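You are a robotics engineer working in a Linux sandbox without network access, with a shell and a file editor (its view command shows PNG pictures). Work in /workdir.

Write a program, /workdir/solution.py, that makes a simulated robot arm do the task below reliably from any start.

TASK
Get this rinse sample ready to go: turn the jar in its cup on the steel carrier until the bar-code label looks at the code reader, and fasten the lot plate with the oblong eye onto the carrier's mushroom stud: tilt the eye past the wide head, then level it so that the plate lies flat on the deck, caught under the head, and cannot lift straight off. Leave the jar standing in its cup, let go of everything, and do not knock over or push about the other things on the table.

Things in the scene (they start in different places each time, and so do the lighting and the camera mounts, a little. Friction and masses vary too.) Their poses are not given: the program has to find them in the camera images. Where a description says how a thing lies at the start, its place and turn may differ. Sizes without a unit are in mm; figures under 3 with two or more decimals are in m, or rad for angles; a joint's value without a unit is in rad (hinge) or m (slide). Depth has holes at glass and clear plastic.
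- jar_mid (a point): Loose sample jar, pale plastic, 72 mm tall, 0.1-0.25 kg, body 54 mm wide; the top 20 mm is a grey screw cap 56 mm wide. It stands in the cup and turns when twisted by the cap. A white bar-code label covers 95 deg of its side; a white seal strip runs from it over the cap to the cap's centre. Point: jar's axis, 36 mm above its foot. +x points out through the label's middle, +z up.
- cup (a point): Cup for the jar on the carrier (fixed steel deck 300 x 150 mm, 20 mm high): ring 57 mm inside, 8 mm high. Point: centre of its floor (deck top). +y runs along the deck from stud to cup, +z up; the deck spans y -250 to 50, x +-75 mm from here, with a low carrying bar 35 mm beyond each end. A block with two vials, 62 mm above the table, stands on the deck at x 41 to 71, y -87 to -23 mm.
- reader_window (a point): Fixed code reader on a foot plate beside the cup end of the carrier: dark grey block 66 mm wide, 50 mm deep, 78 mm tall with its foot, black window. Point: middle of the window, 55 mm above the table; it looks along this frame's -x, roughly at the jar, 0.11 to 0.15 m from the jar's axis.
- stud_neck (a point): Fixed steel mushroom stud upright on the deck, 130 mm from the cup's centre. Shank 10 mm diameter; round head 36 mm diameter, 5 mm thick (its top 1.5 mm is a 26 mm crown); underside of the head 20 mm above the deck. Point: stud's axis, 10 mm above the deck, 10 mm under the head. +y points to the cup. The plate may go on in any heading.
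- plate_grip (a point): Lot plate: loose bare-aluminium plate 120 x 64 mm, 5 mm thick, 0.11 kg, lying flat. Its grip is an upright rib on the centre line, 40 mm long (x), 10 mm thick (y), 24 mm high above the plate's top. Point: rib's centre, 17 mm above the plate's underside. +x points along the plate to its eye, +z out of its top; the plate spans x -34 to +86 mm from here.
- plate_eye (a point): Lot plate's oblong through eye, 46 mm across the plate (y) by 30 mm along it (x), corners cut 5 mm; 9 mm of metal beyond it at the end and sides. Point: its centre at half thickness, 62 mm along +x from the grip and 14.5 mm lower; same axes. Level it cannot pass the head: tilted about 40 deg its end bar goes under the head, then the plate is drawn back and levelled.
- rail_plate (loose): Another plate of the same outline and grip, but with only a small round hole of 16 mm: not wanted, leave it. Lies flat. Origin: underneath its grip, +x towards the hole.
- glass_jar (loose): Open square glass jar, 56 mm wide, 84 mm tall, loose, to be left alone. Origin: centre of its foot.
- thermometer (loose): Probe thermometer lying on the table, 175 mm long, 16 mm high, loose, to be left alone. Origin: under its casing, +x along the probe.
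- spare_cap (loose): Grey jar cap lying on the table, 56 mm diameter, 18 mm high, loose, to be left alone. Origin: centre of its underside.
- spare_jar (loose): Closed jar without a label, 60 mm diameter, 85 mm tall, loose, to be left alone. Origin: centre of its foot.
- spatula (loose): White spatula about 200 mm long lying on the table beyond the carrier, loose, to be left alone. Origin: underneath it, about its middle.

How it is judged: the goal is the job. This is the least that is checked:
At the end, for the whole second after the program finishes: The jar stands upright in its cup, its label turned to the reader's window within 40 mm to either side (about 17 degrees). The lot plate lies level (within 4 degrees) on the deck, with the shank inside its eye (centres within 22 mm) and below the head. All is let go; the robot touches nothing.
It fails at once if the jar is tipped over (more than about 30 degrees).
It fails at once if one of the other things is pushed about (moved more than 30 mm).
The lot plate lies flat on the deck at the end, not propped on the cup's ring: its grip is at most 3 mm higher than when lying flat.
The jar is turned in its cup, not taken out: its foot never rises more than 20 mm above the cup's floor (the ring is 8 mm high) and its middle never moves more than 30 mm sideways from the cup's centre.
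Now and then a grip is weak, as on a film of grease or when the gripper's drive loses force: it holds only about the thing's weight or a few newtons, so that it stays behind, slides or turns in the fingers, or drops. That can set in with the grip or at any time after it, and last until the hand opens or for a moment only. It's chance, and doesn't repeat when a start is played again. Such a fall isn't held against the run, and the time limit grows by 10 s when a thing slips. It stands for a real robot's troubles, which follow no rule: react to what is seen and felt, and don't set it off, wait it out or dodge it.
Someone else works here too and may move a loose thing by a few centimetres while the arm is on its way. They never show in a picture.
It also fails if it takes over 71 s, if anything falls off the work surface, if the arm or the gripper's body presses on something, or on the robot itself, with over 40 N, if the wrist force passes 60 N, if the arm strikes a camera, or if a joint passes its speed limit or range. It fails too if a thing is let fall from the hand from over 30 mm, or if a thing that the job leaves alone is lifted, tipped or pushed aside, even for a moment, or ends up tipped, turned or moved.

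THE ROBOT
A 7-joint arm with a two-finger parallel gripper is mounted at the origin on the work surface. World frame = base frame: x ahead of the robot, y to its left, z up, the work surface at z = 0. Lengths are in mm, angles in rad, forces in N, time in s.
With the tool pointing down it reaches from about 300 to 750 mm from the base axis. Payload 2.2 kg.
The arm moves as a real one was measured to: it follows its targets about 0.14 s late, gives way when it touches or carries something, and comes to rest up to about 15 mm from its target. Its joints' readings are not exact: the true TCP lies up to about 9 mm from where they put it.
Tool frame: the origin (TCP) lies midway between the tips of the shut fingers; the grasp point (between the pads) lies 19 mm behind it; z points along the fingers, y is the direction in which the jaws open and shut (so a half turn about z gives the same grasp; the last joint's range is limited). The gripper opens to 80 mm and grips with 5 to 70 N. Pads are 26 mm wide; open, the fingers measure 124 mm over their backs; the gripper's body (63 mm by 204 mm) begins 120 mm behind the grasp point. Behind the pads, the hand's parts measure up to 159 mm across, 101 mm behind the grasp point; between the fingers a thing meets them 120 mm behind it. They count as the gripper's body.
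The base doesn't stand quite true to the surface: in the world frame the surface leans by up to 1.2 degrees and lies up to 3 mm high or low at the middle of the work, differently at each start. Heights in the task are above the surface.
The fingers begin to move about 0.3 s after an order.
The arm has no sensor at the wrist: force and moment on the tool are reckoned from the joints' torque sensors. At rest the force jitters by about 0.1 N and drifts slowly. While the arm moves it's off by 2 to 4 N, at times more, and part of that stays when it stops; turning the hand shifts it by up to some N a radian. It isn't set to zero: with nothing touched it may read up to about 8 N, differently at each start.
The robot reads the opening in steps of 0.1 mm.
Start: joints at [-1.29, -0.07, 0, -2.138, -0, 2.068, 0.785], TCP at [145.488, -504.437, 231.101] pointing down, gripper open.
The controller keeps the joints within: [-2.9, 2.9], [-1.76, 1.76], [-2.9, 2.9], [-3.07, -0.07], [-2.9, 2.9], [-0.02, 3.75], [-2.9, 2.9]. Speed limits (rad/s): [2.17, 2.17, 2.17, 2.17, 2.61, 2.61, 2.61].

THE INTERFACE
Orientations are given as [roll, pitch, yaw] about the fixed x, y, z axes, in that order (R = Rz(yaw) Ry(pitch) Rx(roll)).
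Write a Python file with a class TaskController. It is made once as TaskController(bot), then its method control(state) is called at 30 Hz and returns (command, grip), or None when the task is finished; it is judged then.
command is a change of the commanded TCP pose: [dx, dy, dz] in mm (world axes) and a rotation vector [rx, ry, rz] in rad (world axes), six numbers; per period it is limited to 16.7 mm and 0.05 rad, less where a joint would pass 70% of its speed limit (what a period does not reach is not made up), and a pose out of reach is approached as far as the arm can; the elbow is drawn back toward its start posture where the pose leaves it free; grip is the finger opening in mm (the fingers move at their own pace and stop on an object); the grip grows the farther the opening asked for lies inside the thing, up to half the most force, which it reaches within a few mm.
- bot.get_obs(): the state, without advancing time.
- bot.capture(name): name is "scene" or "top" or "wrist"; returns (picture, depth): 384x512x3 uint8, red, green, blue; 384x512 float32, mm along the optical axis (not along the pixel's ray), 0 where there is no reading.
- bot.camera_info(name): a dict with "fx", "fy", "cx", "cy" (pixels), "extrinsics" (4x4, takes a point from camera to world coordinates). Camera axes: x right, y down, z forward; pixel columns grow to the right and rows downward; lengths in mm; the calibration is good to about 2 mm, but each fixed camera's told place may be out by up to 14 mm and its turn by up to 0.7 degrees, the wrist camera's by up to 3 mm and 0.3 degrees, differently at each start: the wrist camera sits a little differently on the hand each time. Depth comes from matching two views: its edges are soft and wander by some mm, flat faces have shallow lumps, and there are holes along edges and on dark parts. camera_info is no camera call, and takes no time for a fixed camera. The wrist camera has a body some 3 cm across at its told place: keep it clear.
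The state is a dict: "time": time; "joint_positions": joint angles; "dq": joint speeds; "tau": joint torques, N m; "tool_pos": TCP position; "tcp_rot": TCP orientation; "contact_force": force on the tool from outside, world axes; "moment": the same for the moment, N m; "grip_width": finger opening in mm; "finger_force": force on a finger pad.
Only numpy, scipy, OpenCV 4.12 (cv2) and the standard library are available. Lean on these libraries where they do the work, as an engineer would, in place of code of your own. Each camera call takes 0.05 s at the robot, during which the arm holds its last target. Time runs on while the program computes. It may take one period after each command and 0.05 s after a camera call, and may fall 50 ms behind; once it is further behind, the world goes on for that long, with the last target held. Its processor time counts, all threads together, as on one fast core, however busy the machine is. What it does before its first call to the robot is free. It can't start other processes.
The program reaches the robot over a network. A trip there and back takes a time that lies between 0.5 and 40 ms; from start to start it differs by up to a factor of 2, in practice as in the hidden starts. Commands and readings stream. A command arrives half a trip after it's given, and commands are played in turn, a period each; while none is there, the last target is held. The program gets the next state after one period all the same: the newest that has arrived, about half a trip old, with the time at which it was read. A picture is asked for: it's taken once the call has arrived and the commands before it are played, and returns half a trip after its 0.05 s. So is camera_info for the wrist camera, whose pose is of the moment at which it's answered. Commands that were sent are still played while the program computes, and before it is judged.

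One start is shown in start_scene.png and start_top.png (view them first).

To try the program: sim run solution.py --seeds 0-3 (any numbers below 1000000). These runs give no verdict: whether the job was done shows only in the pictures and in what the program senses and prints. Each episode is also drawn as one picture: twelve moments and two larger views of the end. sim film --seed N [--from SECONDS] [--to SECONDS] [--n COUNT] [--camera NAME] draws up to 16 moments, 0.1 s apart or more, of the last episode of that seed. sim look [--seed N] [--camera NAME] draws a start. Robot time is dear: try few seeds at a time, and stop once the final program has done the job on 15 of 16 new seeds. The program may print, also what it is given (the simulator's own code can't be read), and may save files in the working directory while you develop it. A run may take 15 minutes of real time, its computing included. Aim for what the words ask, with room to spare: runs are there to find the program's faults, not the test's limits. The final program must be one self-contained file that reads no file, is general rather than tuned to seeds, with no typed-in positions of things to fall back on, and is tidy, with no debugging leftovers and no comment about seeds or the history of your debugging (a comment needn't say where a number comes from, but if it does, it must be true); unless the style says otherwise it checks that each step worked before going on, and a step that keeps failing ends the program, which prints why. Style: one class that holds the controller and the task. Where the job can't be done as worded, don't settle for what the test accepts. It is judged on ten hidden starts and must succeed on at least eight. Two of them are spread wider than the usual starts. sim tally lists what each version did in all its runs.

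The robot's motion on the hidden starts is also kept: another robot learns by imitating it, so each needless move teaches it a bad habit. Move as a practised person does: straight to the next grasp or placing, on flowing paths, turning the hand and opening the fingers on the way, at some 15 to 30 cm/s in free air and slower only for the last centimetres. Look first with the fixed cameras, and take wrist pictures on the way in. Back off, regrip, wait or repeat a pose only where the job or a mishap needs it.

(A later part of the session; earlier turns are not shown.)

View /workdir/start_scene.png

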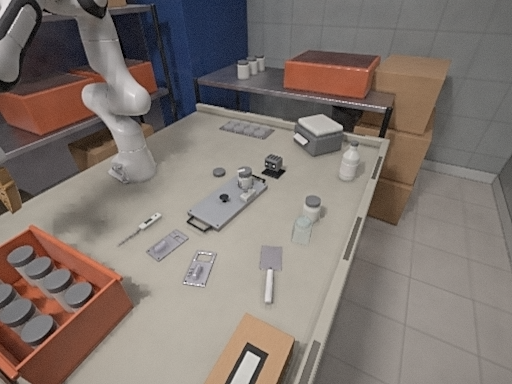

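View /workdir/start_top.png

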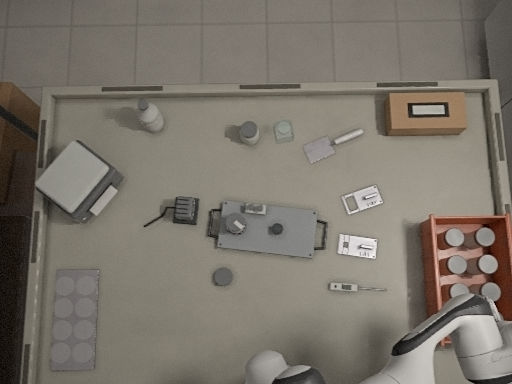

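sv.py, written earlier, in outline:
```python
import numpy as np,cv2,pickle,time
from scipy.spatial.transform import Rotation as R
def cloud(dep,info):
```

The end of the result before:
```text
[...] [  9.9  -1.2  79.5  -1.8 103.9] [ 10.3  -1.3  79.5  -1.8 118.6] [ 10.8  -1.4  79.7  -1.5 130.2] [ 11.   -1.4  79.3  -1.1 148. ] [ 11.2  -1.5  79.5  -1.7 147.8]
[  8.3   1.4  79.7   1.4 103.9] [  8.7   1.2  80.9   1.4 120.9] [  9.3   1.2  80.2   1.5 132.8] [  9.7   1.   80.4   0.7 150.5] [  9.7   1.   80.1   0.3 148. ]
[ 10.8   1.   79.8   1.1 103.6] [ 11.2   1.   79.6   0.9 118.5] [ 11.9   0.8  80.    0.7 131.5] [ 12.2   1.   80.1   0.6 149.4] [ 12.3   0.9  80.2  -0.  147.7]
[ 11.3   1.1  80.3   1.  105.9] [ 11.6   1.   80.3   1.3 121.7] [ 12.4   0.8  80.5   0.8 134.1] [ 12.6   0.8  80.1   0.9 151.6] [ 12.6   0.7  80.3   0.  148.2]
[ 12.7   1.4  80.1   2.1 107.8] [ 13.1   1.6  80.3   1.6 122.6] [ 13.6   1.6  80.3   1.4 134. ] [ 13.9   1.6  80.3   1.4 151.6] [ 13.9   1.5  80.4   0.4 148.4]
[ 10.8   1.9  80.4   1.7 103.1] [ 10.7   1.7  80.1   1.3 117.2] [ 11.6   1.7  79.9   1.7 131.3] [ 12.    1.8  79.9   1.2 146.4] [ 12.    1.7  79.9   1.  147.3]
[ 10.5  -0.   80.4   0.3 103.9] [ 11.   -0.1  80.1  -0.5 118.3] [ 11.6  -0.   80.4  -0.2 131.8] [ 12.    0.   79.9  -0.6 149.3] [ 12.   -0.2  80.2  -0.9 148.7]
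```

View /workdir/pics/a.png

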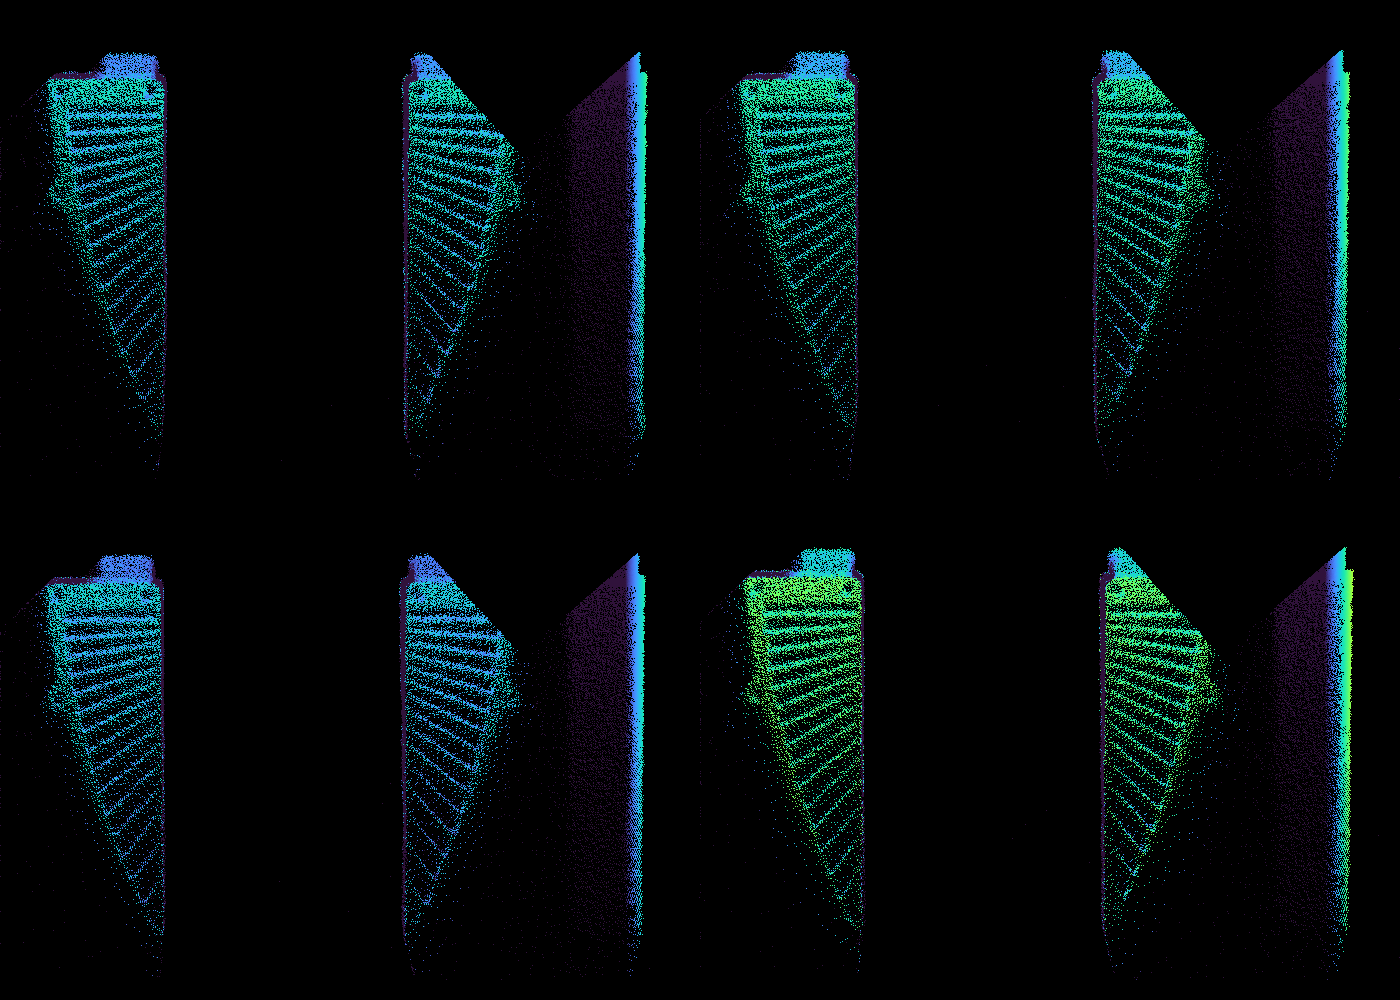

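```bash
cd /workdir; cat > v4.py <<'E'
from sv import *
X=np.eye(4);X[:3,:3]=R.from_euler('xyz',[-13.994,.044,89.998],degrees=True).as_matrix();X[:3,3]=[71.11,-14.685,-185.738]
np.set_printoptions(precision=2,suppress=True,linewidth=200)
for i in range(8):
    im,dep,info=pickle.load(open(f'data/s{i}.pkl','rb'))['wrist']
    P=cloud(dep,dict(info,extrinsics=X));Q=P[(dep>0)&(P[...,2]<10)]
    a=Q[(abs(Q[:,2]+118)<2)&(abs(abs(Q[:,1])-56)<6),0];b=Q[(abs(Q[:,2]+45)<30)&(abs(Q[:,1])>44),0]
    print(np.array([np.median(a),np.median(b),np.percentile(b,90)]))
for f in('545','430'):
    log,pics,o=pickle.load(open(f'data/p1_{f}.pkl','rb'))
    S=sorted([l[0] for l in log]+[p[4] for p in pics],key=lambda s:s['time']);t=[s['time'] for s in S]
    A=np.c_[[s['tool_pos'] for s in S],np.unwrap([s['tcp_rot'] for s in S],axis=0)]
    for tag,im,dep,t0,st in pics[:8]:
        r=[]
        for d in(0,.025,.05,.075,.1):
            a=[np.interp(st['time']-d,t,c) for c in A.T];T=np.eye(4);T[:3,:3]=R.from_euler('xyz',a[3:]).as_matrix();T[:3,3]=a[:3]
            P=cloud(dep,dict(info,extrinsics=T@X));m=(dep>0)&(np.linalg.norm(P[...,:2]-o['plate'][:2],axis=-1)<130)&(P[...,2]<15);r.append(np.percentile(P[m,2],35))
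        print(tag,np.array(r))
E
python3 v4.py
```

```text
[10.88  9.81 10.92]
[11.74 10.67 11.79]
[10.19  9.21 10.31]
[12.9  11.73 12.83]
[13.22 12.15 13.25]
[14.38 13.49 14.48]
[12.5  11.44 12.53]
[12.73 11.48 12.56]
hi [2.03 2.07 2.11 2.15 2.19]
mv [0.47 1.27 2.07 2.55 2.9 ]
mv [-4.29 -1.15  1.99  4.81  7.34]
mv [-5.16 -1.51  2.15  5.66  9.05]
mv [-3.95 -0.86  2.23  5.32  8.39]
mv [-0.71  0.79  2.29  4.02  5.86]
lo [2.26 2.27 2.28 2.3  2.31]
touch [2.1  2.15 2.2  2.25 2.32]
hi [6.56 6.57 6.59 6.61 6.62]
mv [5.   5.78 6.57 7.07 7.44]
mv [ 0.31  3.36  6.41  8.99 11.06]
mv [-1.26  2.45  6.16  9.64 12.62]
mv [-0.1   2.9   5.9   8.84 11.46]
mv [2.64 4.18 5.73 7.51 9.3 ]
lo [5.63 5.65 5.67 5.69 5.71]
touch [5.02 5.1  5.18 5.28 5.38]
```

```bash
cd /workdir; cat > solution.py <<'E'
"""Hook the lot plate onto the carrier's stud, then turn the jar's label to the reader.

Lengths are in mm, angles in rad. A "frame" is a 4x4 transform. The "hand" is the tool
frame turned over about its x axis, so that its z points up when the fingers point down.
Steps that take time are generators, advanced once per control period.
"""
from collections import deque
from types import SimpleNamespace

import cv2
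import numpy as np
from scipy import ndimage
from scipy.interpolate import BPoly
from scipy.optimize import least_squares
from scipy.spatial.transform import Rotation

# The things. The plate's frame lies on its top face, under the middle of the rib.
DECK_HEIGHT = 20.0
JAR_HEIGHT = 72.0
READER_HEIGHT = 78.0
STUD_TO_CUP = 130.0
HEAD_MIDDLE = 22.0          # above the deck
PLATE_THICKNESS = 5.0
EYE_X = 62.0
BAR_X = 77.0                # inner edge of the end bar
RIB_GRASP = (5.0, 0.0, 4.5)  # fingertips in the plate's frame, toward its centre of mass
CAP_GRASP_DEPTH = 16.0

# The way onto the stud, for the end bar's top inner edge:
# (distance past the stud's axis, height above the deck, tilt in degrees, speed in mm/s).
HOOK_VIEW = (-24.0, 47.0, 38.0, 150.0)
HOOK_UNDER = ((5, 41, 40, 130), (26, 36, 40, 100), (28, 28, 40, 60), (27, 19, 40, 45),
              (22, 15, 40, 35), (12.5, 15, 40, 30))
HOOK_LEVEL = ((10.5, 16, 32, 45), (8.8, 16.5, 25, 35), (8, 16.5, 20, 30), (7.8, 16, 14, 30),
              (8, 13.5, 8, 40), (11, 10, 3, 45), (15, 7, 0, 35), (15, 4.5, 0, 20))

# The arm.
PERIOD = 1 / 30
TICK = 1 / 120              # step of the path generator
SMOOTHING = 0.4             # s over which corners and speed changes are rounded
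ARM_LAG = 0.17
EXPOSURE = 0.05
FAST, NEAR, SLOW = 260.0, 120.0, 55.0
TURN_RATE = 1.2
WRIST_RANGE = 2.7           # of the last joint, short of its limit
RIB_OPENING, FULL_OPENING = 42.0, 80.0
TRIES = 4
FLIP = np.diag([1.0, -1.0, -1.0, 1.0])


class TaskController:
    def __init__(self, bot):
        self.bot = bot
        self.shapes = self._draw_shapes()
        self.window = np.hanning(round(SMOOTHING / TICK) + 2)[1:-1]
        self.window /= self.window.sum()

        self.state = bot.get_obs()
        self.readings = deque(maxlen=12)
        self._read(self.state)
        self.command = self.hand.copy()
        self.lead = self._pose(self.hand)
        self.leads = deque([self.lead] * len(self.window), maxlen=len(self.window))
        self.targets = deque([self.lead], maxlen=round(ARM_LAG / TICK))
        self.route, self.progress = [(self.lead, FAST)], 0.0
        self.trim = np.zeros(6)
        self.clock = self.last_look = self.state["time"]
        self.opening = FULL_OPENING
        self.job = self._job()

    def control(self, state):
        self._read(state)
        try:
            next(self.job)
        except StopIteration:
            return None
        except RuntimeError as reason:
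            print(f"Stopped: {reason}")
            return None
        return self._servo(), self.opening

    # ------------------------------------------------------------------ the task

    def _job(self):
        self._survey()
        self._calibrate_wrist_camera()
        yield from self._fasten_plate()
        yield from self._turn_jar()
        print(f"Done: plate on the stud, label {np.degrees(self._label_error()):+.1f} deg "
              "from the reader's window.")

    def _fasten_plate(self):
        for _ in range(TRIES):
            if (yield from self._grasp_plate()):
                if not ((yield from self._carry_plate()) and (yield from self._hook_plate())):
                    yield from self._set_plate_down()
            yield from self._let_go(RIB_OPENING)
            above = self._frame_of(self.lead) @ self._frame((0, 0, 45))
            yield from self._travel(lambda: [(above, NEAR)])
            if self._see_plate(self._look()) and self._plate_is_fastened():
                return
            yield from self._search_plate()
            if self._plate_is_fastened():
                return
        raise RuntimeError(f"the plate is not on the stud after {TRIES} tries")

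    def _grasp_plate(self):
        """Come down over the rib, following the plate if it is moved, and shut on it."""
        def grasp():
            return self.plate @ self._frame(RIB_GRASP)

        def moved():
            nonlocal seen
            if not (self._look_due(0.3) and self._in_sight(self.plate @ (45, 0, 0, 1), 400)):
                return False
            before = self.plate
            seen = self._see_plate(self._look())
            low = self._gap(self.hand, grasp())[0] < 110
            return low and (not seen or self._gap(before, self.plate)[0] > 12)

        self.opening = RIB_OPENING
        for _ in range(TRIES):
            seen = False
            if (yield from self._travel(self._swoop(grasp, 0, 30), moved, within=9)):
                break
            if not seen:
                break
        if not seen or self._gap(self.hand, grasp())[0] > 12:
            print("The plate is not where it was seen.")
            return False
        yield from self._shut()
        self.held = np.linalg.inv(self.hand) @ self.plate
        if not self._see_held_plate(self._look()):
            print("The fingers missed the plate's rib.")
            return False
        self.held_at_first = self.held
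        return True

    def _carry_plate(self):
        """Bring the plate, tilted, to where the wrist camera sees the stud beyond its end."""
        def slipped():
            if self._look_due(0.3):
                view = self._look()
                if not self._see_held_plate(view):
                    return True
                self._see_stud(view)
            shift, turn = self._gap(self.held, self.held_at_first)
            return self.state["grip_width"] < 4 or shift > 5 or turn > np.radians(7)

        yield from self._free_plate()
        view_point = self._swoop(lambda: self._hook_frame(*HOOK_VIEW[:3]), 20, 0, hang=25)
        if (yield from self._travel(view_point, slipped, within=25)):
            return True
        print("The plate slipped in the fingers.")
        return False

    def _free_plate(self):
        """Draw a plate that lies under or around the stud's head clear of it."""
        plate = self.hand @ self.held
        x, y, z, _ = np.linalg.inv(plate) @ self.stud @ (0, 0, HEAD_MIDDLE, 1)
        if abs(x - EYE_X) < 20 and abs(y) < 20 and self._bar_place()[2] < HEAD_MIDDLE:
            self.stud = self.stud @ self._frame(yaw=self._yaw(np.linalg.inv(self.stud) @ plate))
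            yield from self._unhook()
        elif -56 < x < 108 and abs(y) < 54 and z > 0:
            away = plate[:3, :2] @ (np.clip(x, -34, 86) - x, np.clip(y, -32, 32) - y)
            clear = self._frame(25 * away / max(np.linalg.norm(away), 1)) @ self.hand
            yield from self._travel(lambda: [(clear, SLOW)], within=6)

    def _hook_plate(self):
        """Pass the end bar under the head, draw back to the shank and level the plate."""
        def trouble():
            nonlocal holding
            if self._look_due(0.45):
                view = self._look()
                holding = self._see_held_plate(view)
            holding = holding and self.state["grip_width"] > 4
            return not holding or np.linalg.norm(self.force - free_force) > 20

        for _ in range(TRIES):
            view = self._look()
            holding = self._see_held_plate(view)
            if holding and not self._see_stud(view):
                yield from self._travel(lambda: self._hook_route([HOOK_VIEW]), within=4)
                continue
            free_force = self.force
            if holding and (yield from self._travel(
                    lambda: self._hook_route(HOOK_UNDER + HOOK_LEVEL), trouble, within=2.5)):
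                if self._bar_place()[2] < 9 and self._tilt() < np.radians(5):
                    return True
            if not holding:
                print("The plate slipped out at the stud.")
                return False
            print("The plate caught on the stud: backing out.")
            yield from self._unhook()
        print("The plate does not go onto the stud in this grip.")
        return False

    def _unhook(self):
        """Go back along the way onto the stud from the point reached."""
        way = (HOOK_VIEW,) + HOOK_UNDER + HOOK_LEVEL
        reached = np.argmin([self._gap(self.hand, frame)[0] for frame, _ in self._hook_route(way)])
        yield from self._travel(lambda: self._hook_route(way[reached::-1]), within=10)

    def _set_plate_down(self):
        """Lay a badly held plate where it lay or on the deck's free end, whichever is nearer."""
        def released():
            return self.state["grip_width"] < 4 or self.force[2] - free_force[2] > 12

        if self.state["grip_width"] < 4:
            return
        places = (self.plate_home, self.stud @ self._frame((-112, 0, PLATE_THICKNESS)))
        place = min(places, key=lambda frame: self._gap(frame, self.hand)[0])
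        goal = place @ np.linalg.inv(self.held)
        height = np.clip(self.hand[2, 3] - goal[2, 3], 0, 40)
        free_force = self.force
        yield from self._travel(
            lambda: [(self._frame((0, 0, height)) @ goal, NEAR), (goal, SLOW)], released, within=3)
        self.plate = self.hand @ self.held

    def _search_plate(self):
        """Find a plate that has gone astray, from above the place where it was last known."""
        for _ in range(2):
            above = self._frame((*self.plate[:2, 3], 140), yaw=self._yaw(self.plate))
            yield from self._travel(lambda: [(above, FAST)], within=12)
            if self._see_plate(self._look(), anywhere=True):
                return
            self.plate = self._find_plate_from_top(self._look("top"), self.plate)
        raise RuntimeError("the lot plate cannot be found lying with its rib up")

    def _turn_jar(self):
        def grasp():
            return self._cap_frame(start)

        def refine():
            nonlocal seen
            if self._look_due(0.3) and self._in_sight(self.cap[:, 3], 350):
                seen = self._see_cap(self._look()) or seen

        def slipped():
            if not (self._look_due(0.6) and self._see_label(self._look())):
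                return False
            return abs(self._wrap(self._yaw(self.hand) - self.label - offset)) > np.radians(15)

        for _ in range(TRIES):
            if abs(self._label_error()) < np.radians(5):
                return
            start, planned = self._plan_turn()
            seen = False
            self.opening = FULL_OPENING
            yield from self._travel(self._swoop(grasp, 0, 28), refine, within=6)
            if not (seen or self._see_cap(self._look())):
                raise RuntimeError("the wrist camera does not find the jar's cap")
            yield from self._shut()
            if abs(self.state["grip_width"] - 55) < 6:
                self._see_label(self._look())
                offset = self._yaw(self.hand) - self.label
                turn = planned + self._wrap(self._label_error() - planned)
                arc = [(self._cap_frame(yaw), SLOW) for yaw in start + np.linspace(0, turn, 5)]
                if not (yield from self._travel(lambda: arc, slipped, within=5)):
                    print("The jar slipped in the fingers.")
                    yield from self._let_go(FULL_OPENING)
                    self._see_cap(self._look())
                    continue
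            yield from self._let_go(FULL_OPENING)
            above = self._frame((0, 0, 55)) @ self._frame_of(self.lead)
            yield from self._travel(lambda: [(above, NEAR)], within=8)
            if not self._see_cap(self._look()):
                raise RuntimeError("the jar is not seen standing in its cup")
        if abs(self._label_error()) >= np.radians(5):
            raise RuntimeError(f"the label does not face the reader after {TRIES} tries")

    def _plan_turn(self):
        """The hand's yaw at the grasp and the turn that need the least wrist travel."""
        middle = self._wrist_middle(self.cap)
        error = self._label_error()
        plans = []
        for turn in (error, error - np.copysign(2 * np.pi, error)):
            low = middle - WRIST_RANGE - min(turn, 0)
            high = middle + WRIST_RANGE - max(turn, 0)
            if low <= high:
                start = np.clip(self.lead[5], low, high)
                plans.append((abs(start - self.lead[5]) + abs(turn), start, turn))
        return min(plans)[1:]

    def _shut(self):
        self.opening = 0.0
        deadline = self.clock + 1.5
        before = self.state["grip_width"]
        widths = deque([before], maxlen=3)
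        while self.clock < deadline and (widths[-1] > before - 3 or np.ptp(widths) > 0.3):
            yield
            widths.append(self.state["grip_width"])

    def _let_go(self, opening):
        self.opening = opening
        deadline = self.clock + 2.0
        free = min(self.state["grip_width"] + 8, opening - 1)
        while self.state["grip_width"] < free:
            if self.clock > deadline:
                raise RuntimeError("the fingers do not open")
            yield

    # ------------------------------------------------------------------ task geometry

    def _hook_frame(self, past, height, tilt):
        bar = self.stud @ self._frame((past, 0, height), pitch=np.radians(tilt))
        return bar @ self._frame((-BAR_X, 0, 0)) @ np.linalg.inv(self.held)

    def _hook_route(self, way):
        return [(self._hook_frame(*point[:3]), point[3]) for point in way]

    def _bar_place(self):
        return np.linalg.inv(self.stud) @ self.hand @ self.held @ (BAR_X, 0, 0, 1)

    def _tilt(self):
        return np.arccos(min(self.stud[:3, 2] @ (self.hand @ self.held)[:3, 2], 1))

    def _plate_is_fastened(self):
        plate = np.linalg.inv(self.stud) @ self.plate
        x, y, z, _ = np.linalg.inv(plate)[:, 3]
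        return (abs(x - EYE_X) < 13 and abs(y) < 17 and abs(z + PLATE_THICKNESS) < 4
                and plate[2, 2] > np.cos(np.radians(3.5)))

    def _cap_frame(self, yaw):
        return self.cap @ self._frame((0, 0, -CAP_GRASP_DEPTH), yaw=yaw - self._yaw(self.cap))

    def _label_error(self):
        return self._wrap(self.reader_bearing - self.label)

    # ------------------------------------------------------------------ motion

    def _read(self, state):
        self.state = state
        self.hand = self._frame(state["tool_pos"], *state["tcp_rot"]) @ FLIP
        self.readings.append(np.r_[state["time"], self._pose(self.hand), state["contact_force"]])
        self.force = np.array(self.readings)[-4:, 7:].mean(axis=0)

    def _travel(self, plan, watch=None, within=None):
        """Follow plan(), a list of (frame, speed) that is planned anew after each picture.

        Ends early, with False, when watch() is true. Otherwise it ends once the hand is
        `within` mm of the goal or, without that, in time for the next move to blend in.
        """
        start, self.progress = self.lead, 0.0
        planned_at, deadline = None, np.inf
        while True:
            if planned_at != self.last_look:
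                planned_at, way = self.last_look, plan()
                self.route = [(start, FAST)] + [(self._pose(frame), speed) for frame, speed in way]
            yield
            if watch and watch():
                self.route, self.progress = [(self.lead, FAST)], 0.0
                return False
            if self.progress >= len(way):
                deadline = min(deadline, self.clock + 1.0)
                shift, turn = self._gap(self.hand, way[-1][0])
                if within is None or max(shift, 100 * turn) < within or self.clock > deadline:
                    return True

    def _swoop(self, goal, rise, descent, hang=0):
        """A plan from here to goal(): straight up, a curve over all in between, straight in."""
        start = self.lead + (0, 0, rise, 0, 0, 0)

        def plan():
            end = self._pose(goal() @ self._frame((0, 0, descent)))
            span = np.linalg.norm(end[:2] - start[:2])
            controls = np.array([start, start + 0.15 * (end - start), end, end])
            if descent:
                controls[1, 2] = max(start[2], end[2])
                controls[2, 2] += min(0.3 * span, 150)
            else:
                controls[1, 2] += min(0.15 * span, 50)
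                controls[2, :2] -= 0.3 * (end - start)[:2]
            for _ in range(15):
                curve = BPoly(controls[:, None], [0, 1])(np.linspace(0, 1, 17))
                if span < 60 or np.all(curve[3:-3, 2] > self._skyline(curve[3:-3]) + hang + 12):
                    break
                controls[1:3, 2] += 10
            speeds = np.interp(np.linalg.norm(curve[:, :3] - end[:3], axis=1), (0, 60), (NEAR, FAST))
            way = [(self._frame_of(pose), speed) for pose, speed in zip(curve, speeds)]
            return [(way[0][0], NEAR)] + way[1:] + [(goal(), SLOW)]

        return plan

    def _advance(self):
        """Move the lead one tick along the route; the target is its smoothed trail."""
        left = TICK
        self.lead = self.route[-1][0]
        while left > 0 and self.progress < len(self.route) - 1:
            leg = int(self.progress)
            (a, _), (b, speed) = self.route[leg:leg + 2]
            duration = max(np.linalg.norm((b - a)[:3]) / speed,
                           np.linalg.norm((b - a)[3:]) / TURN_RATE, 1e-6)
            reached = min(self.progress + left / duration, leg + 1)
            left -= (leg + 1 - self.progress) * duration
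            self.progress, self.lead = reached, a + (reached - leg) * (b - a)
        self.leads.append(self.lead)
        self.targets.append(self.window @ np.array(self.leads))

    def _servo(self):
        """Command the target plus a PI correction for the arm's sag and friction."""
        elapsed = np.clip(self.state["time"] - self.clock, TICK, 0.1)
        self.clock = self.state["time"]
        for _ in range(round(elapsed / TICK)):
            self._advance()
        limit = np.repeat((5.0, 0.02), 3)
        error = np.clip(self.targets[0] - self._pose(self.hand), -2 * limit, 2 * limit)
        self.trim += 3.5 * elapsed * np.clip(error, -limit, limit)
        self.trim = np.clip(self.trim, -3.5 * limit, 3.5 * limit)
        wanted = self._frame_of(self.targets[-1] + 0.8 * error + self.trim)

        shift = wanted[:3, 3] - self.command[:3, 3]
        turn = Rotation.from_matrix(wanted[:3, :3] @ self.command[:3, :3].T).as_rotvec()
        scale = 1 / max(1, np.linalg.norm(shift) / 14, np.linalg.norm(turn) / 0.049)
        self.command[:3, 3] += scale * shift
        self.command[:3, :3] = Rotation.from_rotvec(scale * turn).as_matrix() @ self.command[:3, :3]
        return scale * np.r_[shift, turn]

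    # ------------------------------------------------------------------ the top camera

    def _survey(self):
        """Find the table, the carrier, the jar, the reader and the plate from above."""
        view = self._look("top")
        points = self._cloud(view)
        reach = np.hypot(points[:, 0], points[:, 1])
        work = points[(points[:, 0] > 150) & (reach < 850)]
        self.table = self._fit_plane(self._frame((500, 0, 0)), work[::5], (45, 15, 8, 5, 5))

        self.heights = np.zeros((200, 200), np.float32)
        things = points[(reach > 200) & (reach < 990) & (points[:, 2] < 200)]
        np.maximum.at(self.heights, self._cells(things), self._local(self.table, things)[:, 2])
        self.heights = cv2.dilate(cv2.medianBlur(self.heights, 3),
                                  cv2.getStructuringElement(cv2.MORPH_ELLIPSE, (13, 13)))

        plane = self.table @ self._frame((0, 0, DECK_HEIGHT))
        evidence = self._depth_evidence(view, plane, 600, 6, 9)
        deck = self._match(evidence, plane, 6, "deck", np.arange(0, 180, 5))
        deck = self._outline(view, deck, "deck", 9, step=2)
        if deck is None:
            raise RuntimeError("the top camera does not find the carrier")
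        for heading in (0, np.pi):
            end = deck @ self._frame(yaw=heading) @ self._frame((100, 0, JAR_HEIGHT))
            self.cap = self._outline(view, end, "cap", 25, step=2)
            if self.cap is not None and self._see_label(view):
                break
        else:
            raise RuntimeError("the top camera does not find the jar and its seal strip")
        self.stud = end @ self._frame((-STUD_TO_CUP, 0, -JAR_HEIGHT))
        self.reader_bearing = self._find_reader(view)
        self.plate = self.plate_home = self._find_plate_from_top(view)
        if self.plate is None:
            raise RuntimeError("the top camera does not find the lot plate")

    def _find_reader(self, view):
        """The direction from the jar to the reader's window."""
        plane = self.cap @ self._frame((150, 0, READER_HEIGHT - DECK_HEIGHT - JAR_HEIGHT))
        evidence = self._depth_evidence(view, plane, 180, 3, 20)
        x, y = self._grid(180, 3)
        evidence[abs(np.hypot(x + 150, y) - 165) > 60] = -1
        reader = self._match(evidence, plane, 3, "reader", np.arange(-45, 46, 5))
        reader = self._outline(view, reader, "reader", 25, step=2)
        if reader is None:
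            raise RuntimeError("the top camera does not find the code reader")
        line = reader @ (-25, 0, 0, 1) - self.cap[:, 3]
        return np.arctan2(line[1], line[0])

    def _find_plate_from_top(self, view, default=None):
        """Bare metal is bluer than the table: match the plate's outline and eye on that."""
        rgb = cv2.GaussianBlur(view.rgb.astype(np.float32), (0, 0), 0.7) + 1
        blue = np.log(2 * rgb[..., 2] / (rgb[..., 0] + rgb[..., 1]))
        plane = self.table @ self._frame((0, 0, PLATE_THICKNESS))
        tint = self._raster(view, blue, plane, 680, 4)[:, 80:-80]
        relief = self._relief(view, plane, 680, 4)[:, 80:-80]
        threshold = np.nanmedian(tint[abs(relief + PLATE_THICKNESS) < 4]) + 0.05
        evidence = np.clip((tint - threshold) / 0.04, -1, 1)
        evidence[abs(relief) > 35] = -1
        plate = self._match(evidence, plane, 4, "plate", np.arange(0, 360, 8))
        evidence = np.clip((self._raster(view, blue, plate, 110, 2) - threshold) / 0.04, -1, 1)
        plate = self._align(evidence, plate, 2, "plate")
        return default if plate is None else plate

    def _skyline(self, points):
        return self.heights[self._cells(points)]

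    @staticmethod
    def _cells(points):
        return tuple((points[:, :2].T / 10 + 100).astype(int))

    # ------------------------------------------------------------------ the wrist camera

    def _calibrate_wrist_camera(self):
        """Correct the camera's told place by where it sees the open fingers' faces."""
        self.wrist_info = self.bot.camera_info("wrist")
        self.mount = np.linalg.inv(self.hand) @ self.wrist_info["extrinsics"]
        view = self._look()
        x, y, z = self._local(view.hand, self._cloud(view)).T
        fingers = (abs(z - 45) < 30) & (abs(x) < 20) & (abs(y) < 75)
        front = np.percentile(x[fingers & (abs(y) > 44)], 90)
        pads = y[fingers & (abs(x - front + 15) < 6) & (abs(y) < 48)]
        middle = (np.median(pads[pads > 0]) + np.median(pads[pads < 0])) / 2
        self.mount[:2, 3] -= np.clip((front - 13, middle), -4, 4)

    def _look(self, camera="wrist"):
        rgb, depth = self.bot.capture(camera)
        self._read(self.bot.get_obs())
        self.last_look = self.state["time"]
        times, *poses = np.array(self.readings)[:, :7].T
        hand = self._frame_of([np.interp(self.last_look - EXPOSURE, times, p) for p in poses])
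        info = self.wrist_info if camera == "wrist" else self.bot.camera_info(camera)
        return SimpleNamespace(
            rgb=rgb, depth=np.where(depth > 0, depth, np.nan).astype(np.float32), hand=hand,
            camera=hand @ self.mount if camera == "wrist" else np.array(info["extrinsics"]),
            lens=np.array([[info["fx"], 0, info["cx"]], [0, info["fy"], info["cy"]], [0, 0, 1]]))

    def _look_due(self, interval):
        return self.state["time"] - self.last_look >= interval

    def _in_sight(self, point, distance):
        """Whether a point is near the wrist camera and in its picture above the fingers."""
        x, y, z, _ = np.linalg.inv(self.hand @ self.mount) @ point
        return 0 < z < distance and abs(x) < 0.7 * z and -0.6 * z < y < 0.1 * z

    def _see_plate(self, view, anywhere=False):
        """Update the loose plate's frame: near the last one, or in any pose around it."""
        if anywhere:
            guesses = ((plane, 220, 180) for plane in self._find_planes(view, self.plate[:3, 3]))
        else:
            plane = self.plate
            if plane[2, 2] > np.cos(np.radians(4)):
                support = plane @ self._frame((25, 0, -PLATE_THICKNESS))
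                points = self._cloud(view, 3)
                x, y, _ = abs(self._local(support, points).T)
                around = points[(x < 75) & (y > 40) & (y < 70)]
                support = self._fit_plane(support, around, (12, 3, 1.5, 1.5))
                plane = support @ self._frame((-25, 0, PLATE_THICKNESS))
            guesses = [(plane, 160, 36)]
        for plane, reach, turn in guesses:
            plate = self._fit_plate(view, plane, reach, turn)
            if plate is not None:
                self.plate = plate
                if self._gap(plate, self.plate_home)[0] < 80 and plate[2, 2] > 0.998:
                    self.plate_home = plate
                return True
        return False

    def _see_held_plate(self, view):
        """Update the plate's frame in the hand; false if it is not between the fingers."""
        if self.state["grip_width"] < 4:
            return False
        expected = view.hand @ self.held
        plate = self._fit_plate(view, self._plate_plane(view, expected, (8, 3, 1.5)), 104, 0)
        if plate is None:
            rib = view.hand @ self._frame((0, 0, 10))
            swung = [rib @ self._frame(pitch=pitch) @ np.linalg.inv(rib) @ expected
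                     @ self._frame((0, 0, -drop))
                     for pitch in np.radians(np.arange(-20, 50, 5)) for drop in (0, 6, 12)]
            points = self._cloud(view, 4)
            plane = max(swung, key=lambda frame: np.sum(self._on_plate(frame, points, 3)))
            plate = self._fit_plate(view, self._plate_plane(view, plane, (5, 3, 1.5)), 120, 0)
        if plate is None:
            return False
        self.plate, self.held = plate, np.linalg.inv(view.hand) @ plate
        return True

    def _fit_plate(self, view, plane, reach, turn):
        evidence = self._depth_evidence(view, plane, reach, 2, 2.5)
        plate = self._match(evidence, plane, 2, "plate", np.arange(-turn, turn + 1, 6))
        return self._outline(view, self._plate_plane(view, plate, (2.5, 1.5)), "plate", 2.5)

    def _plate_plane(self, view, plate, tolerances):
        points = self._cloud(view, 2)
        return self._fit_plane(plate, points[self._on_plate(plate, points, 10)], tolerances)

    def _on_plate(self, plate, points, tolerance):
        """Which points lie on the plate's top face, away from its edges, eye and rib."""
        x, y, z = self._local(plate, points).T
        return ((abs(x - 26) < 58) & (abs(y) < 30) & (abs(z) < tolerance)
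                & ((abs(x - EYE_X) > 17) | (abs(y) > 25)) & ((abs(x) > 25) | (abs(y) > 14)))

    def _find_planes(self, view, near):
        """Yield the largest upward-facing flat faces around a point."""
        points = self._cloud(view, 3)
        points = points[(np.linalg.norm(points[:, :2] - near[:2], axis=1) < 190) & (points[:, 2] < 90)]
        random = np.random.default_rng(0)
        for _ in range(6):
            if len(points) < 80:
                return
            faces = []
            for point in random.choice(points, 20):
                patch = points[np.linalg.norm(points - point, axis=1) < 14]
                plane = self._fit_plane(self._frame(point), patch, (14, 2))
                plane = self._fit_plane(plane, points, (1.5, 1.5))
                faces.append((abs(self._local(plane, points)[:, 2]), plane))
            distance, plane = max(faces, key=lambda face: np.sum(face[0] < 1.2))
            if plane[2, 2] > 0.6:
                yield plane @ self._frame((*self._local(plane, near)[:2], 0))
            points = points[distance > 2.2]

    def _see_stud(self, view):
        """Update the stud's frame from the deck's plane and the outline of the head."""
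        if not self._in_sight(self.stud @ (-10, 0, HEAD_MIDDLE, 1), 330):
            return False
        points = self._cloud(view, 3)
        x, y, _ = self._local(self.stud, points).T
        deck = self._fit_plane(self.stud, points[(abs(x + 20) < 80) & (abs(y) < 55)], (12, 3, 1.5))
        plane = deck @ self._frame((0, 0, HEAD_MIDDLE))
        head = self._match(self._depth_evidence(view, plane, 60, 2, 6), plane, 2, "head", [0])
        head = self._outline(view, head, "head", 7)
        if head is not None:
            self.stud = head @ self._frame((0, 0, -HEAD_MIDDLE))
        return head is not None

    def _see_cap(self, view):
        """Update the place of the cap's top, upright on the deck, and the label's heading."""
        plane = self.stud.copy()
        plane[:3, 3] = self.cap[:3, 3]
        x, y, z = self._local(plane, self._cloud(view, 3)).T
        top = z[(np.hypot(x, y) < 28) & (abs(z) < 30)]
        if len(top) < 30:
            return False
        plane = plane @ self._frame((0, 0, np.median(top)))
        cap = self._match(self._depth_evidence(view, plane, 70, 2, 4), plane, 2, "cap", [0])
        cap = self._outline(view, cap, "cap", 4)
        if cap is not None:
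            self.cap = cap
        return cap is not None and self._see_label(view)

    def _see_label(self, view):
        """Update the label's heading from the white seal strip on the cap."""
        grey = cv2.cvtColor(view.rgb, cv2.COLOR_RGB2GRAY).astype(np.float32)
        x, y = self._grid(24, 0.5)
        shade = self._raster(view, grey, self.cap, 24, 0.5)
        ring = (abs(np.hypot(x, y) - 17) < 5) & np.isfinite(shade)
        if not ring.any():
            return False
        cap, white = np.percentile(shade[ring], (50, 95))
        strip = ring & (shade >= (cap + white) / 2)
        direction = np.array([x[strip].mean(), y[strip].mean()])
        if np.linalg.norm(direction) < 12:
            return False
        line = self.cap[:2, :2] @ direction
        self.label = np.arctan2(line[1], line[0])
        return True

    # ------------------------------------------------------------------ flat shapes in pictures

    def _draw_shapes(self):
        """Each outline at 0.5 mm a cell: 1 inside, -1 in a band around it, -2 in the eye."""
        x, y = self._grid(180, 0.5)
        eye = np.maximum.reduce([abs(x - EYE_X) - 15, abs(y) - 23,
                                 (abs(x - EYE_X) + abs(y) - 33) / np.sqrt(2)])
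        outlines = {"plate": (np.maximum.reduce([abs(x - 26) - 60, abs(y) - 32, -eye]), 8, 100),
                    "deck": (np.maximum(abs(x) - 150, abs(y) - 75), 20, 180),
                    "reader": (np.maximum(abs(x) - 25, abs(y) - 33), 12, 54),
                    "cap": (np.hypot(x, y) - 28, 8, 36),
                    "head": (np.hypot(x, y) - 18, 8, 26)}
        shapes = {}
        for name, (distance, band, size) in outlines.items():
            template = (-np.sign(distance) * (distance < band)).astype(np.float32)
            shapes[name] = SimpleNamespace(distance=distance, template=template, size=size,
                                           is_round=name in ("cap", "head"))
        shapes["plate"].template[eye < 0] = -2
        return shapes

    @staticmethod
    def _grid(reach, step):
        axis = np.arange(-round(reach / step), round(reach / step) + 1) * step
        return np.meshgrid(axis, axis)

    def _project(self, view, plane, reach, step):
        """Pixel column, row and depth of each cell of a square grid on a plane."""
        x, y = self._grid(reach, step)
        matrix = view.lens @ (np.linalg.inv(view.camera) @ plane)[:3, [0, 1, 3]]
        u, v, depth = ((a * x + b * y + c).astype(np.float32) for a, b, c in matrix)
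        depth = np.maximum(depth, 1)
        return u / depth, v / depth, depth

    def _raster(self, view, image, plane, reach, step):
        u, v, _ = self._project(view, plane, reach, step)
        return cv2.remap(image, u, v, cv2.INTER_LINEAR, borderValue=np.nan)

    def _relief(self, view, plane, reach, step):
        """Height above a plane of what the camera sees through each of its cells."""
        u, v, depth = self._project(view, plane, reach, step)
        seen = cv2.remap(view.depth, u, v, cv2.INTER_NEAREST, borderValue=np.nan)
        return self._local(plane, view.camera[:3, 3])[2] * (1 - seen / depth)

    def _depth_evidence(self, view, plane, reach, step, tolerance):
        """1 where a face lies in the plane, -1 where it is empty, NaN where it is hidden."""
        relief = self._relief(view, plane, reach, step)
        hidden = ndimage.binary_dilation(relief > tolerance, iterations=max(1, round(2 / step)))
        return np.where(hidden, np.nan, np.sign(relief + tolerance)).astype(np.float32)

    def _match(self, evidence, plane, step, name, degrees):
        """The frame in the plane, at one of the given turns, where a shape fits best."""
        shape = self.shapes[name]
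        half, centre = round(shape.size / step), len(shape.template) // 2
        evidence = np.nan_to_num(evidence).astype(np.float32)
        fits = []
        for angle in degrees:
            warp = cv2.getRotationMatrix2D((centre, centre), -float(angle), 0.5 / step)
            warp[:, 2] += half - centre
            template = cv2.warpAffine(shape.template, warp, (2 * half + 1,) * 2)
            _, score, _, corner = cv2.minMaxLoc(cv2.matchTemplate(evidence, template, cv2.TM_CCORR))
            fits.append((score, corner, angle))
        _, corner, angle = max(fits)
        place = (np.array(corner) + half - np.array(evidence.shape[::-1]) // 2) * step
        return plane @ self._frame((*place, 0), yaw=np.radians(angle))

    def _outline(self, view, frame, name, tolerance, step=1):
        evidence = self._depth_evidence(view, frame, self.shapes[name].size, step, tolerance)
        return self._align(evidence, frame, step, name)

    def _align(self, evidence, frame, step, name):
        """Refine a shape's frame on its edges; None if the evidence does not bear it out."""
        def lookup(table, fit, cells):
            cos, sin = (1, 0) if shape.is_round else (np.cos(fit[2] / 50), np.sin(fit[2] / 50))
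            dx, dy = x[cells] - fit[0], y[cells] - fit[1]
            at = 2 * np.array([cos * dy - sin * dx, cos * dx + sin * dy]) + len(table) // 2
            return ndimage.map_coordinates(table, at, order=1, mode="nearest")

        def misfit(fit):
            return np.tanh((lookup(shape.distance, fit, edge) - fit[-1]) / (1.5 * step)) + evidence[edge]

        shape = self.shapes[name]
        x, y = self._grid(len(evidence) // 2 * step, step)
        known = np.isfinite(evidence)
        fit = np.zeros(3 if shape.is_round else 4)      # x, y, (turn,) swelling of the outline
        edge = known.copy()
        edge[known] = abs(lookup(shape.distance, fit, known)) < 4 * step
        if edge.sum() < 150:
            return None
        fit = least_squares(misfit, fit, x_scale=3.0, ftol=1e-3, max_nfev=12).x
        expected, seen = lookup(shape.template, fit, known), evidence[known]
        inside, outside, eye = seen[expected > 0.5], seen[expected < -0.5], seen[expected < -1.5]
        area = np.sum(shape.template > 0) * (0.5 / step) ** 2
        if (len(inside) < 0.3 * area or len(outside) < 0.1 * area or abs(fit[-1]) > 2.5 * step
                or inside.mean() < 0.55 or outside.mean() > -0.45
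                or (len(eye) * step ** 2 > 700 and eye.mean() > 0.2)):
            return None
        return frame @ self._frame((*fit[:2], 0), yaw=0 if shape.is_round else fit[2] / 50)

    @staticmethod
    def _cloud(view, stride=1):
        depth = view.depth[::stride, ::stride]
        v, u = np.nonzero(np.isfinite(depth))
        rays = np.c_[u * stride, v * stride, np.ones(len(u))] * depth[v, u, None]
        return rays @ (view.camera[:3, :3] @ np.linalg.inv(view.lens)).T + view.camera[:3, 3]

    def _fit_plane(self, frame, points, tolerances):
        """Raise and lean a frame until its xy plane runs through the points near it."""
        for tolerance in tolerances:
            local = self._local(frame, points)
            x, y, z = local[abs(local[:, 2]) < tolerance].T
            if len(z) < 12:
                break
            a, b, c = np.linalg.lstsq(np.c_[x, y, np.ones(len(z))], z, rcond=None)[0]
            frame = frame @ self._frame((0, 0, c), np.arctan(b / np.hypot(1, a)), -np.arctan(a))
        return frame

    # ------------------------------------------------------------------ frames

    @staticmethod
    def _frame(place=(0, 0, 0), roll=0.0, pitch=0.0, yaw=0.0):
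        frame = np.eye(4)
        frame[:3, :3] = Rotation.from_euler("xyz", (roll, pitch, yaw)).as_matrix()
        frame[:3, 3] = place
        return frame

    def _frame_of(self, pose):
        return self._frame(pose[:3], *pose[3:])

    def _pose(self, frame):
        """x, y, z, roll, pitch and yaw of a hand frame, the yaw as the last joint reaches it."""
        roll, pitch, yaw = Rotation.from_matrix(frame[:3, :3]).as_euler("xyz")
        middle = self._wrist_middle(frame)
        return np.r_[frame[:3, 3], roll, pitch, middle + self._wrap(yaw - middle)]

    @staticmethod
    def _wrist_middle(frame):
        """The hand's yaw at a place with the last joint in the middle of its range."""
        return np.arctan2(frame[1, 3], frame[0, 3]) + np.pi / 4

    @staticmethod
    def _local(frame, points):
        return (points - frame[:3, 3]) @ frame[:3, :3]

    @staticmethod
    def _gap(a, b):
        """Distance and angle between two frames."""
        return (np.linalg.norm(a[:3, 3] - b[:3, 3]),
                Rotation.from_matrix(a[:3, :3].T @ b[:3, :3]).magnitude())

    @staticmethod
    def _yaw(frame):
        return np.arctan2(frame[1, 0], frame[0, 0])

    @staticmethod
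    def _wrap(angle):
        return (angle + np.pi) % (2 * np.pi) - np.pi
E
cat > devtail.py <<'E'

import pickle as _pk, time as _tm, traceback as _tb
_Base=TaskController
class TaskController(_Base):
    def __init__(s,bot):
        s.L=[];s.V=[];s.E=[];super().__init__(bot)
    def _look(s,camera='wrist'):
        v=super()._look(camera);s.V.append((s.last_look,v,{k:getattr(s,k,None) for k in('plate','held','stud','cap')}));return v
    def control(s,st):
        try:r=super().control(st)
        except Exception:_tb.print_exc();print(_tb.format_exc());r=None
        bar=s._bar_place()[:3] if hasattr(s,'held') else np.zeros(3)
        s.L.append((s.state,s._pose(s.hand),s.targets[0],s.trim.copy(),bar,s.opening))
        if r is None:
            tag='%d'%(s.V[0][1].camera[0,3]*100);print('log',tag)
            _pk.dump((s.L,s.V,s.E),open('/workdir/data/r_%s.pkl'%tag,'wb'))
        return r
def _w(n,attr):
    f=getattr(_Base,n)
    def g(s,*a,**k):
        t=_tm.process_time();r=f(s,*a,**k);v=getattr(s,attr,0)
        if np.ndim(v):v=np.r_[v[:3,3],Rotation.from_matrix(v[:3,:3]).as_euler('xyz',degrees=True)]
        else:v=np.degrees([v,getattr(s,'reader_bearing',0)])
        s.E.append((s.state['time'],n,bool(r),v,s.hand[:3,3],_tm.process_time()-t));return r
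    setattr(TaskController,n,g)
for n,a in(('_see_plate','plate'),('_see_held_plate','held'),('_see_stud','stud'),('_see_cap','cap'),('_see_label','label')):_w(n,a)
E
cat > show.py <<'E'
import sys,pickle,numpy as np
np.set_printoptions(precision=1,suppress=True,linewidth=200,floatmode='fixed')
L,V,E=pickle.load(open(f'data/r_{sys.argv[1]}.pkl','rb'))
if len(sys.argv)==2:
    for t,n,r,v,h,c in E:print('%.2f'%t,n,r,v,h,'%dms'%(c*1e3))
else:
    k=np.r_[1,1,1,[57.3]*3]
    for st,p,tg,trim,bar,o in L[::int(sys.argv[4])]:
        if float(sys.argv[2])<=st['time']<=float(sys.argv[3]):print('%.2f'%st['time'],p*k,'e',(p-tg)*k,'bar',bar,'F',st['contact_force'],'%.1f %.0f'%(st['grip_width'],st['finger_force']))
E
cat > off.py <<'E'
import pickle,numpy as np,time,solution as S
np.set_printoptions(precision=2,suppress=True,linewidth=200)
class B:
    def __init__(s,d):s.d=d
    def get_obs(s):return s.d['st']
    def capture(s,n):return s.d[n][:2]
    def camera_info(s,n):return s.d[n][2]
for i in range(8):
  for k in('top','top2'):
    d=pickle.load(open(f'data/s{i}.pkl','rb'));d['top']=d[k];c=S.TaskController(B(d));t=time.process_time()
    try:c._survey();c._calibrate_wrist_camera()
    except RuntimeError as e:print(i,e);continue
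    print(i,c._pose(c.plate)[[0,1,2,5]],c._pose(c.stud)[[0,1,2,5]],c._local(c.stud,c.cap[:3,3]),np.degrees([c.label,c.reader_bearing]),c.mount[:2,3],'%.2f'%(time.process_time()-t))
E
python3 off.py
```

```text
0 [ 718.44 -206.72    6.09    1.71] [504.34 -64.29  23.73   1.29] [129.8   -2.01  72.  ] [-39.73  73.04] [73.17 16.53] 0.62
0 [ 718.6  -206.95    6.02    1.68] [505.47 -64.29  23.84   1.28] [129.92   2.23  72.  ] [-38.11  71.66] [73.17 16.53] 0.62
1 the top camera does not find the lot plate
1 the top camera does not find the lot plate
2 [ 535.84 -379.34    2.36    1.31] [601.97  -2.09  24.19   1.33] [129.46   2.67  72.  ] [113.87  81.12] [73.79 15.92] 0.70
2 [ 535.71 -379.45    2.31    1.31] [602.07  -2.51  24.     1.33] [131.1    2.83  72.  ] [118.89  81.52] [73.79 15.92] 0.64
3 [ 447.51 -349.94    6.      1.94] [457.01  91.01  19.65   1.64] [131.31   0.85  72.  ] [170.    85.92] [71.26 15.57] 0.64
3 [ 447.59 -350.22    6.29    1.94] [455.72  89.85  19.92   1.65] [133.71  -4.86  72.  ] [175.53  86.69] [71.26 15.57] 0.63
4 the top camera does not find the lot plate
4 the top camera does not find the lot plate
5 [ 631.13 -277.17   -9.41    1.86] [570.07  -0.75  10.56   1.41] [126.01   2.21  72.  ] [115.04  93.8 ] [69.6  16.26] 0.59
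5 [ 631.04 -277.02   -9.02    1.86] [571.35  -1.02  10.87   1.43] [128.45   1.79  72.  ] [122.97  93.57] [69.6  16.26] 0.64
6 [ 571.68 -368.34    7.32    1.77] [653.94 -60.76  20.19   1.5 ] [127.43   3.29  72.  ] [-134.94   80.2 ] [71.57 16.48] 0.63
6 [ 571.58 -368.33    7.3     1.77] [654.23 -61.51  20.26   1.51] [129.25  -0.24  72.  ] [-138.19   79.81] [71.57 16.48] 0.67
7 [ 517.27 -352.01    4.38    1.94] [520.33  27.33  25.16   1.4 ] [126.06   4.36  72.  ] [ 1.68 72.79] [71.52 14.67] 0.65
7 [ 517.33 -352.      4.39    1.94] [520.31  28.16  25.12   1.41] [125.38   0.17  72.  ] [ 0.59 74.11] [71.52 14.67] 0.65
```

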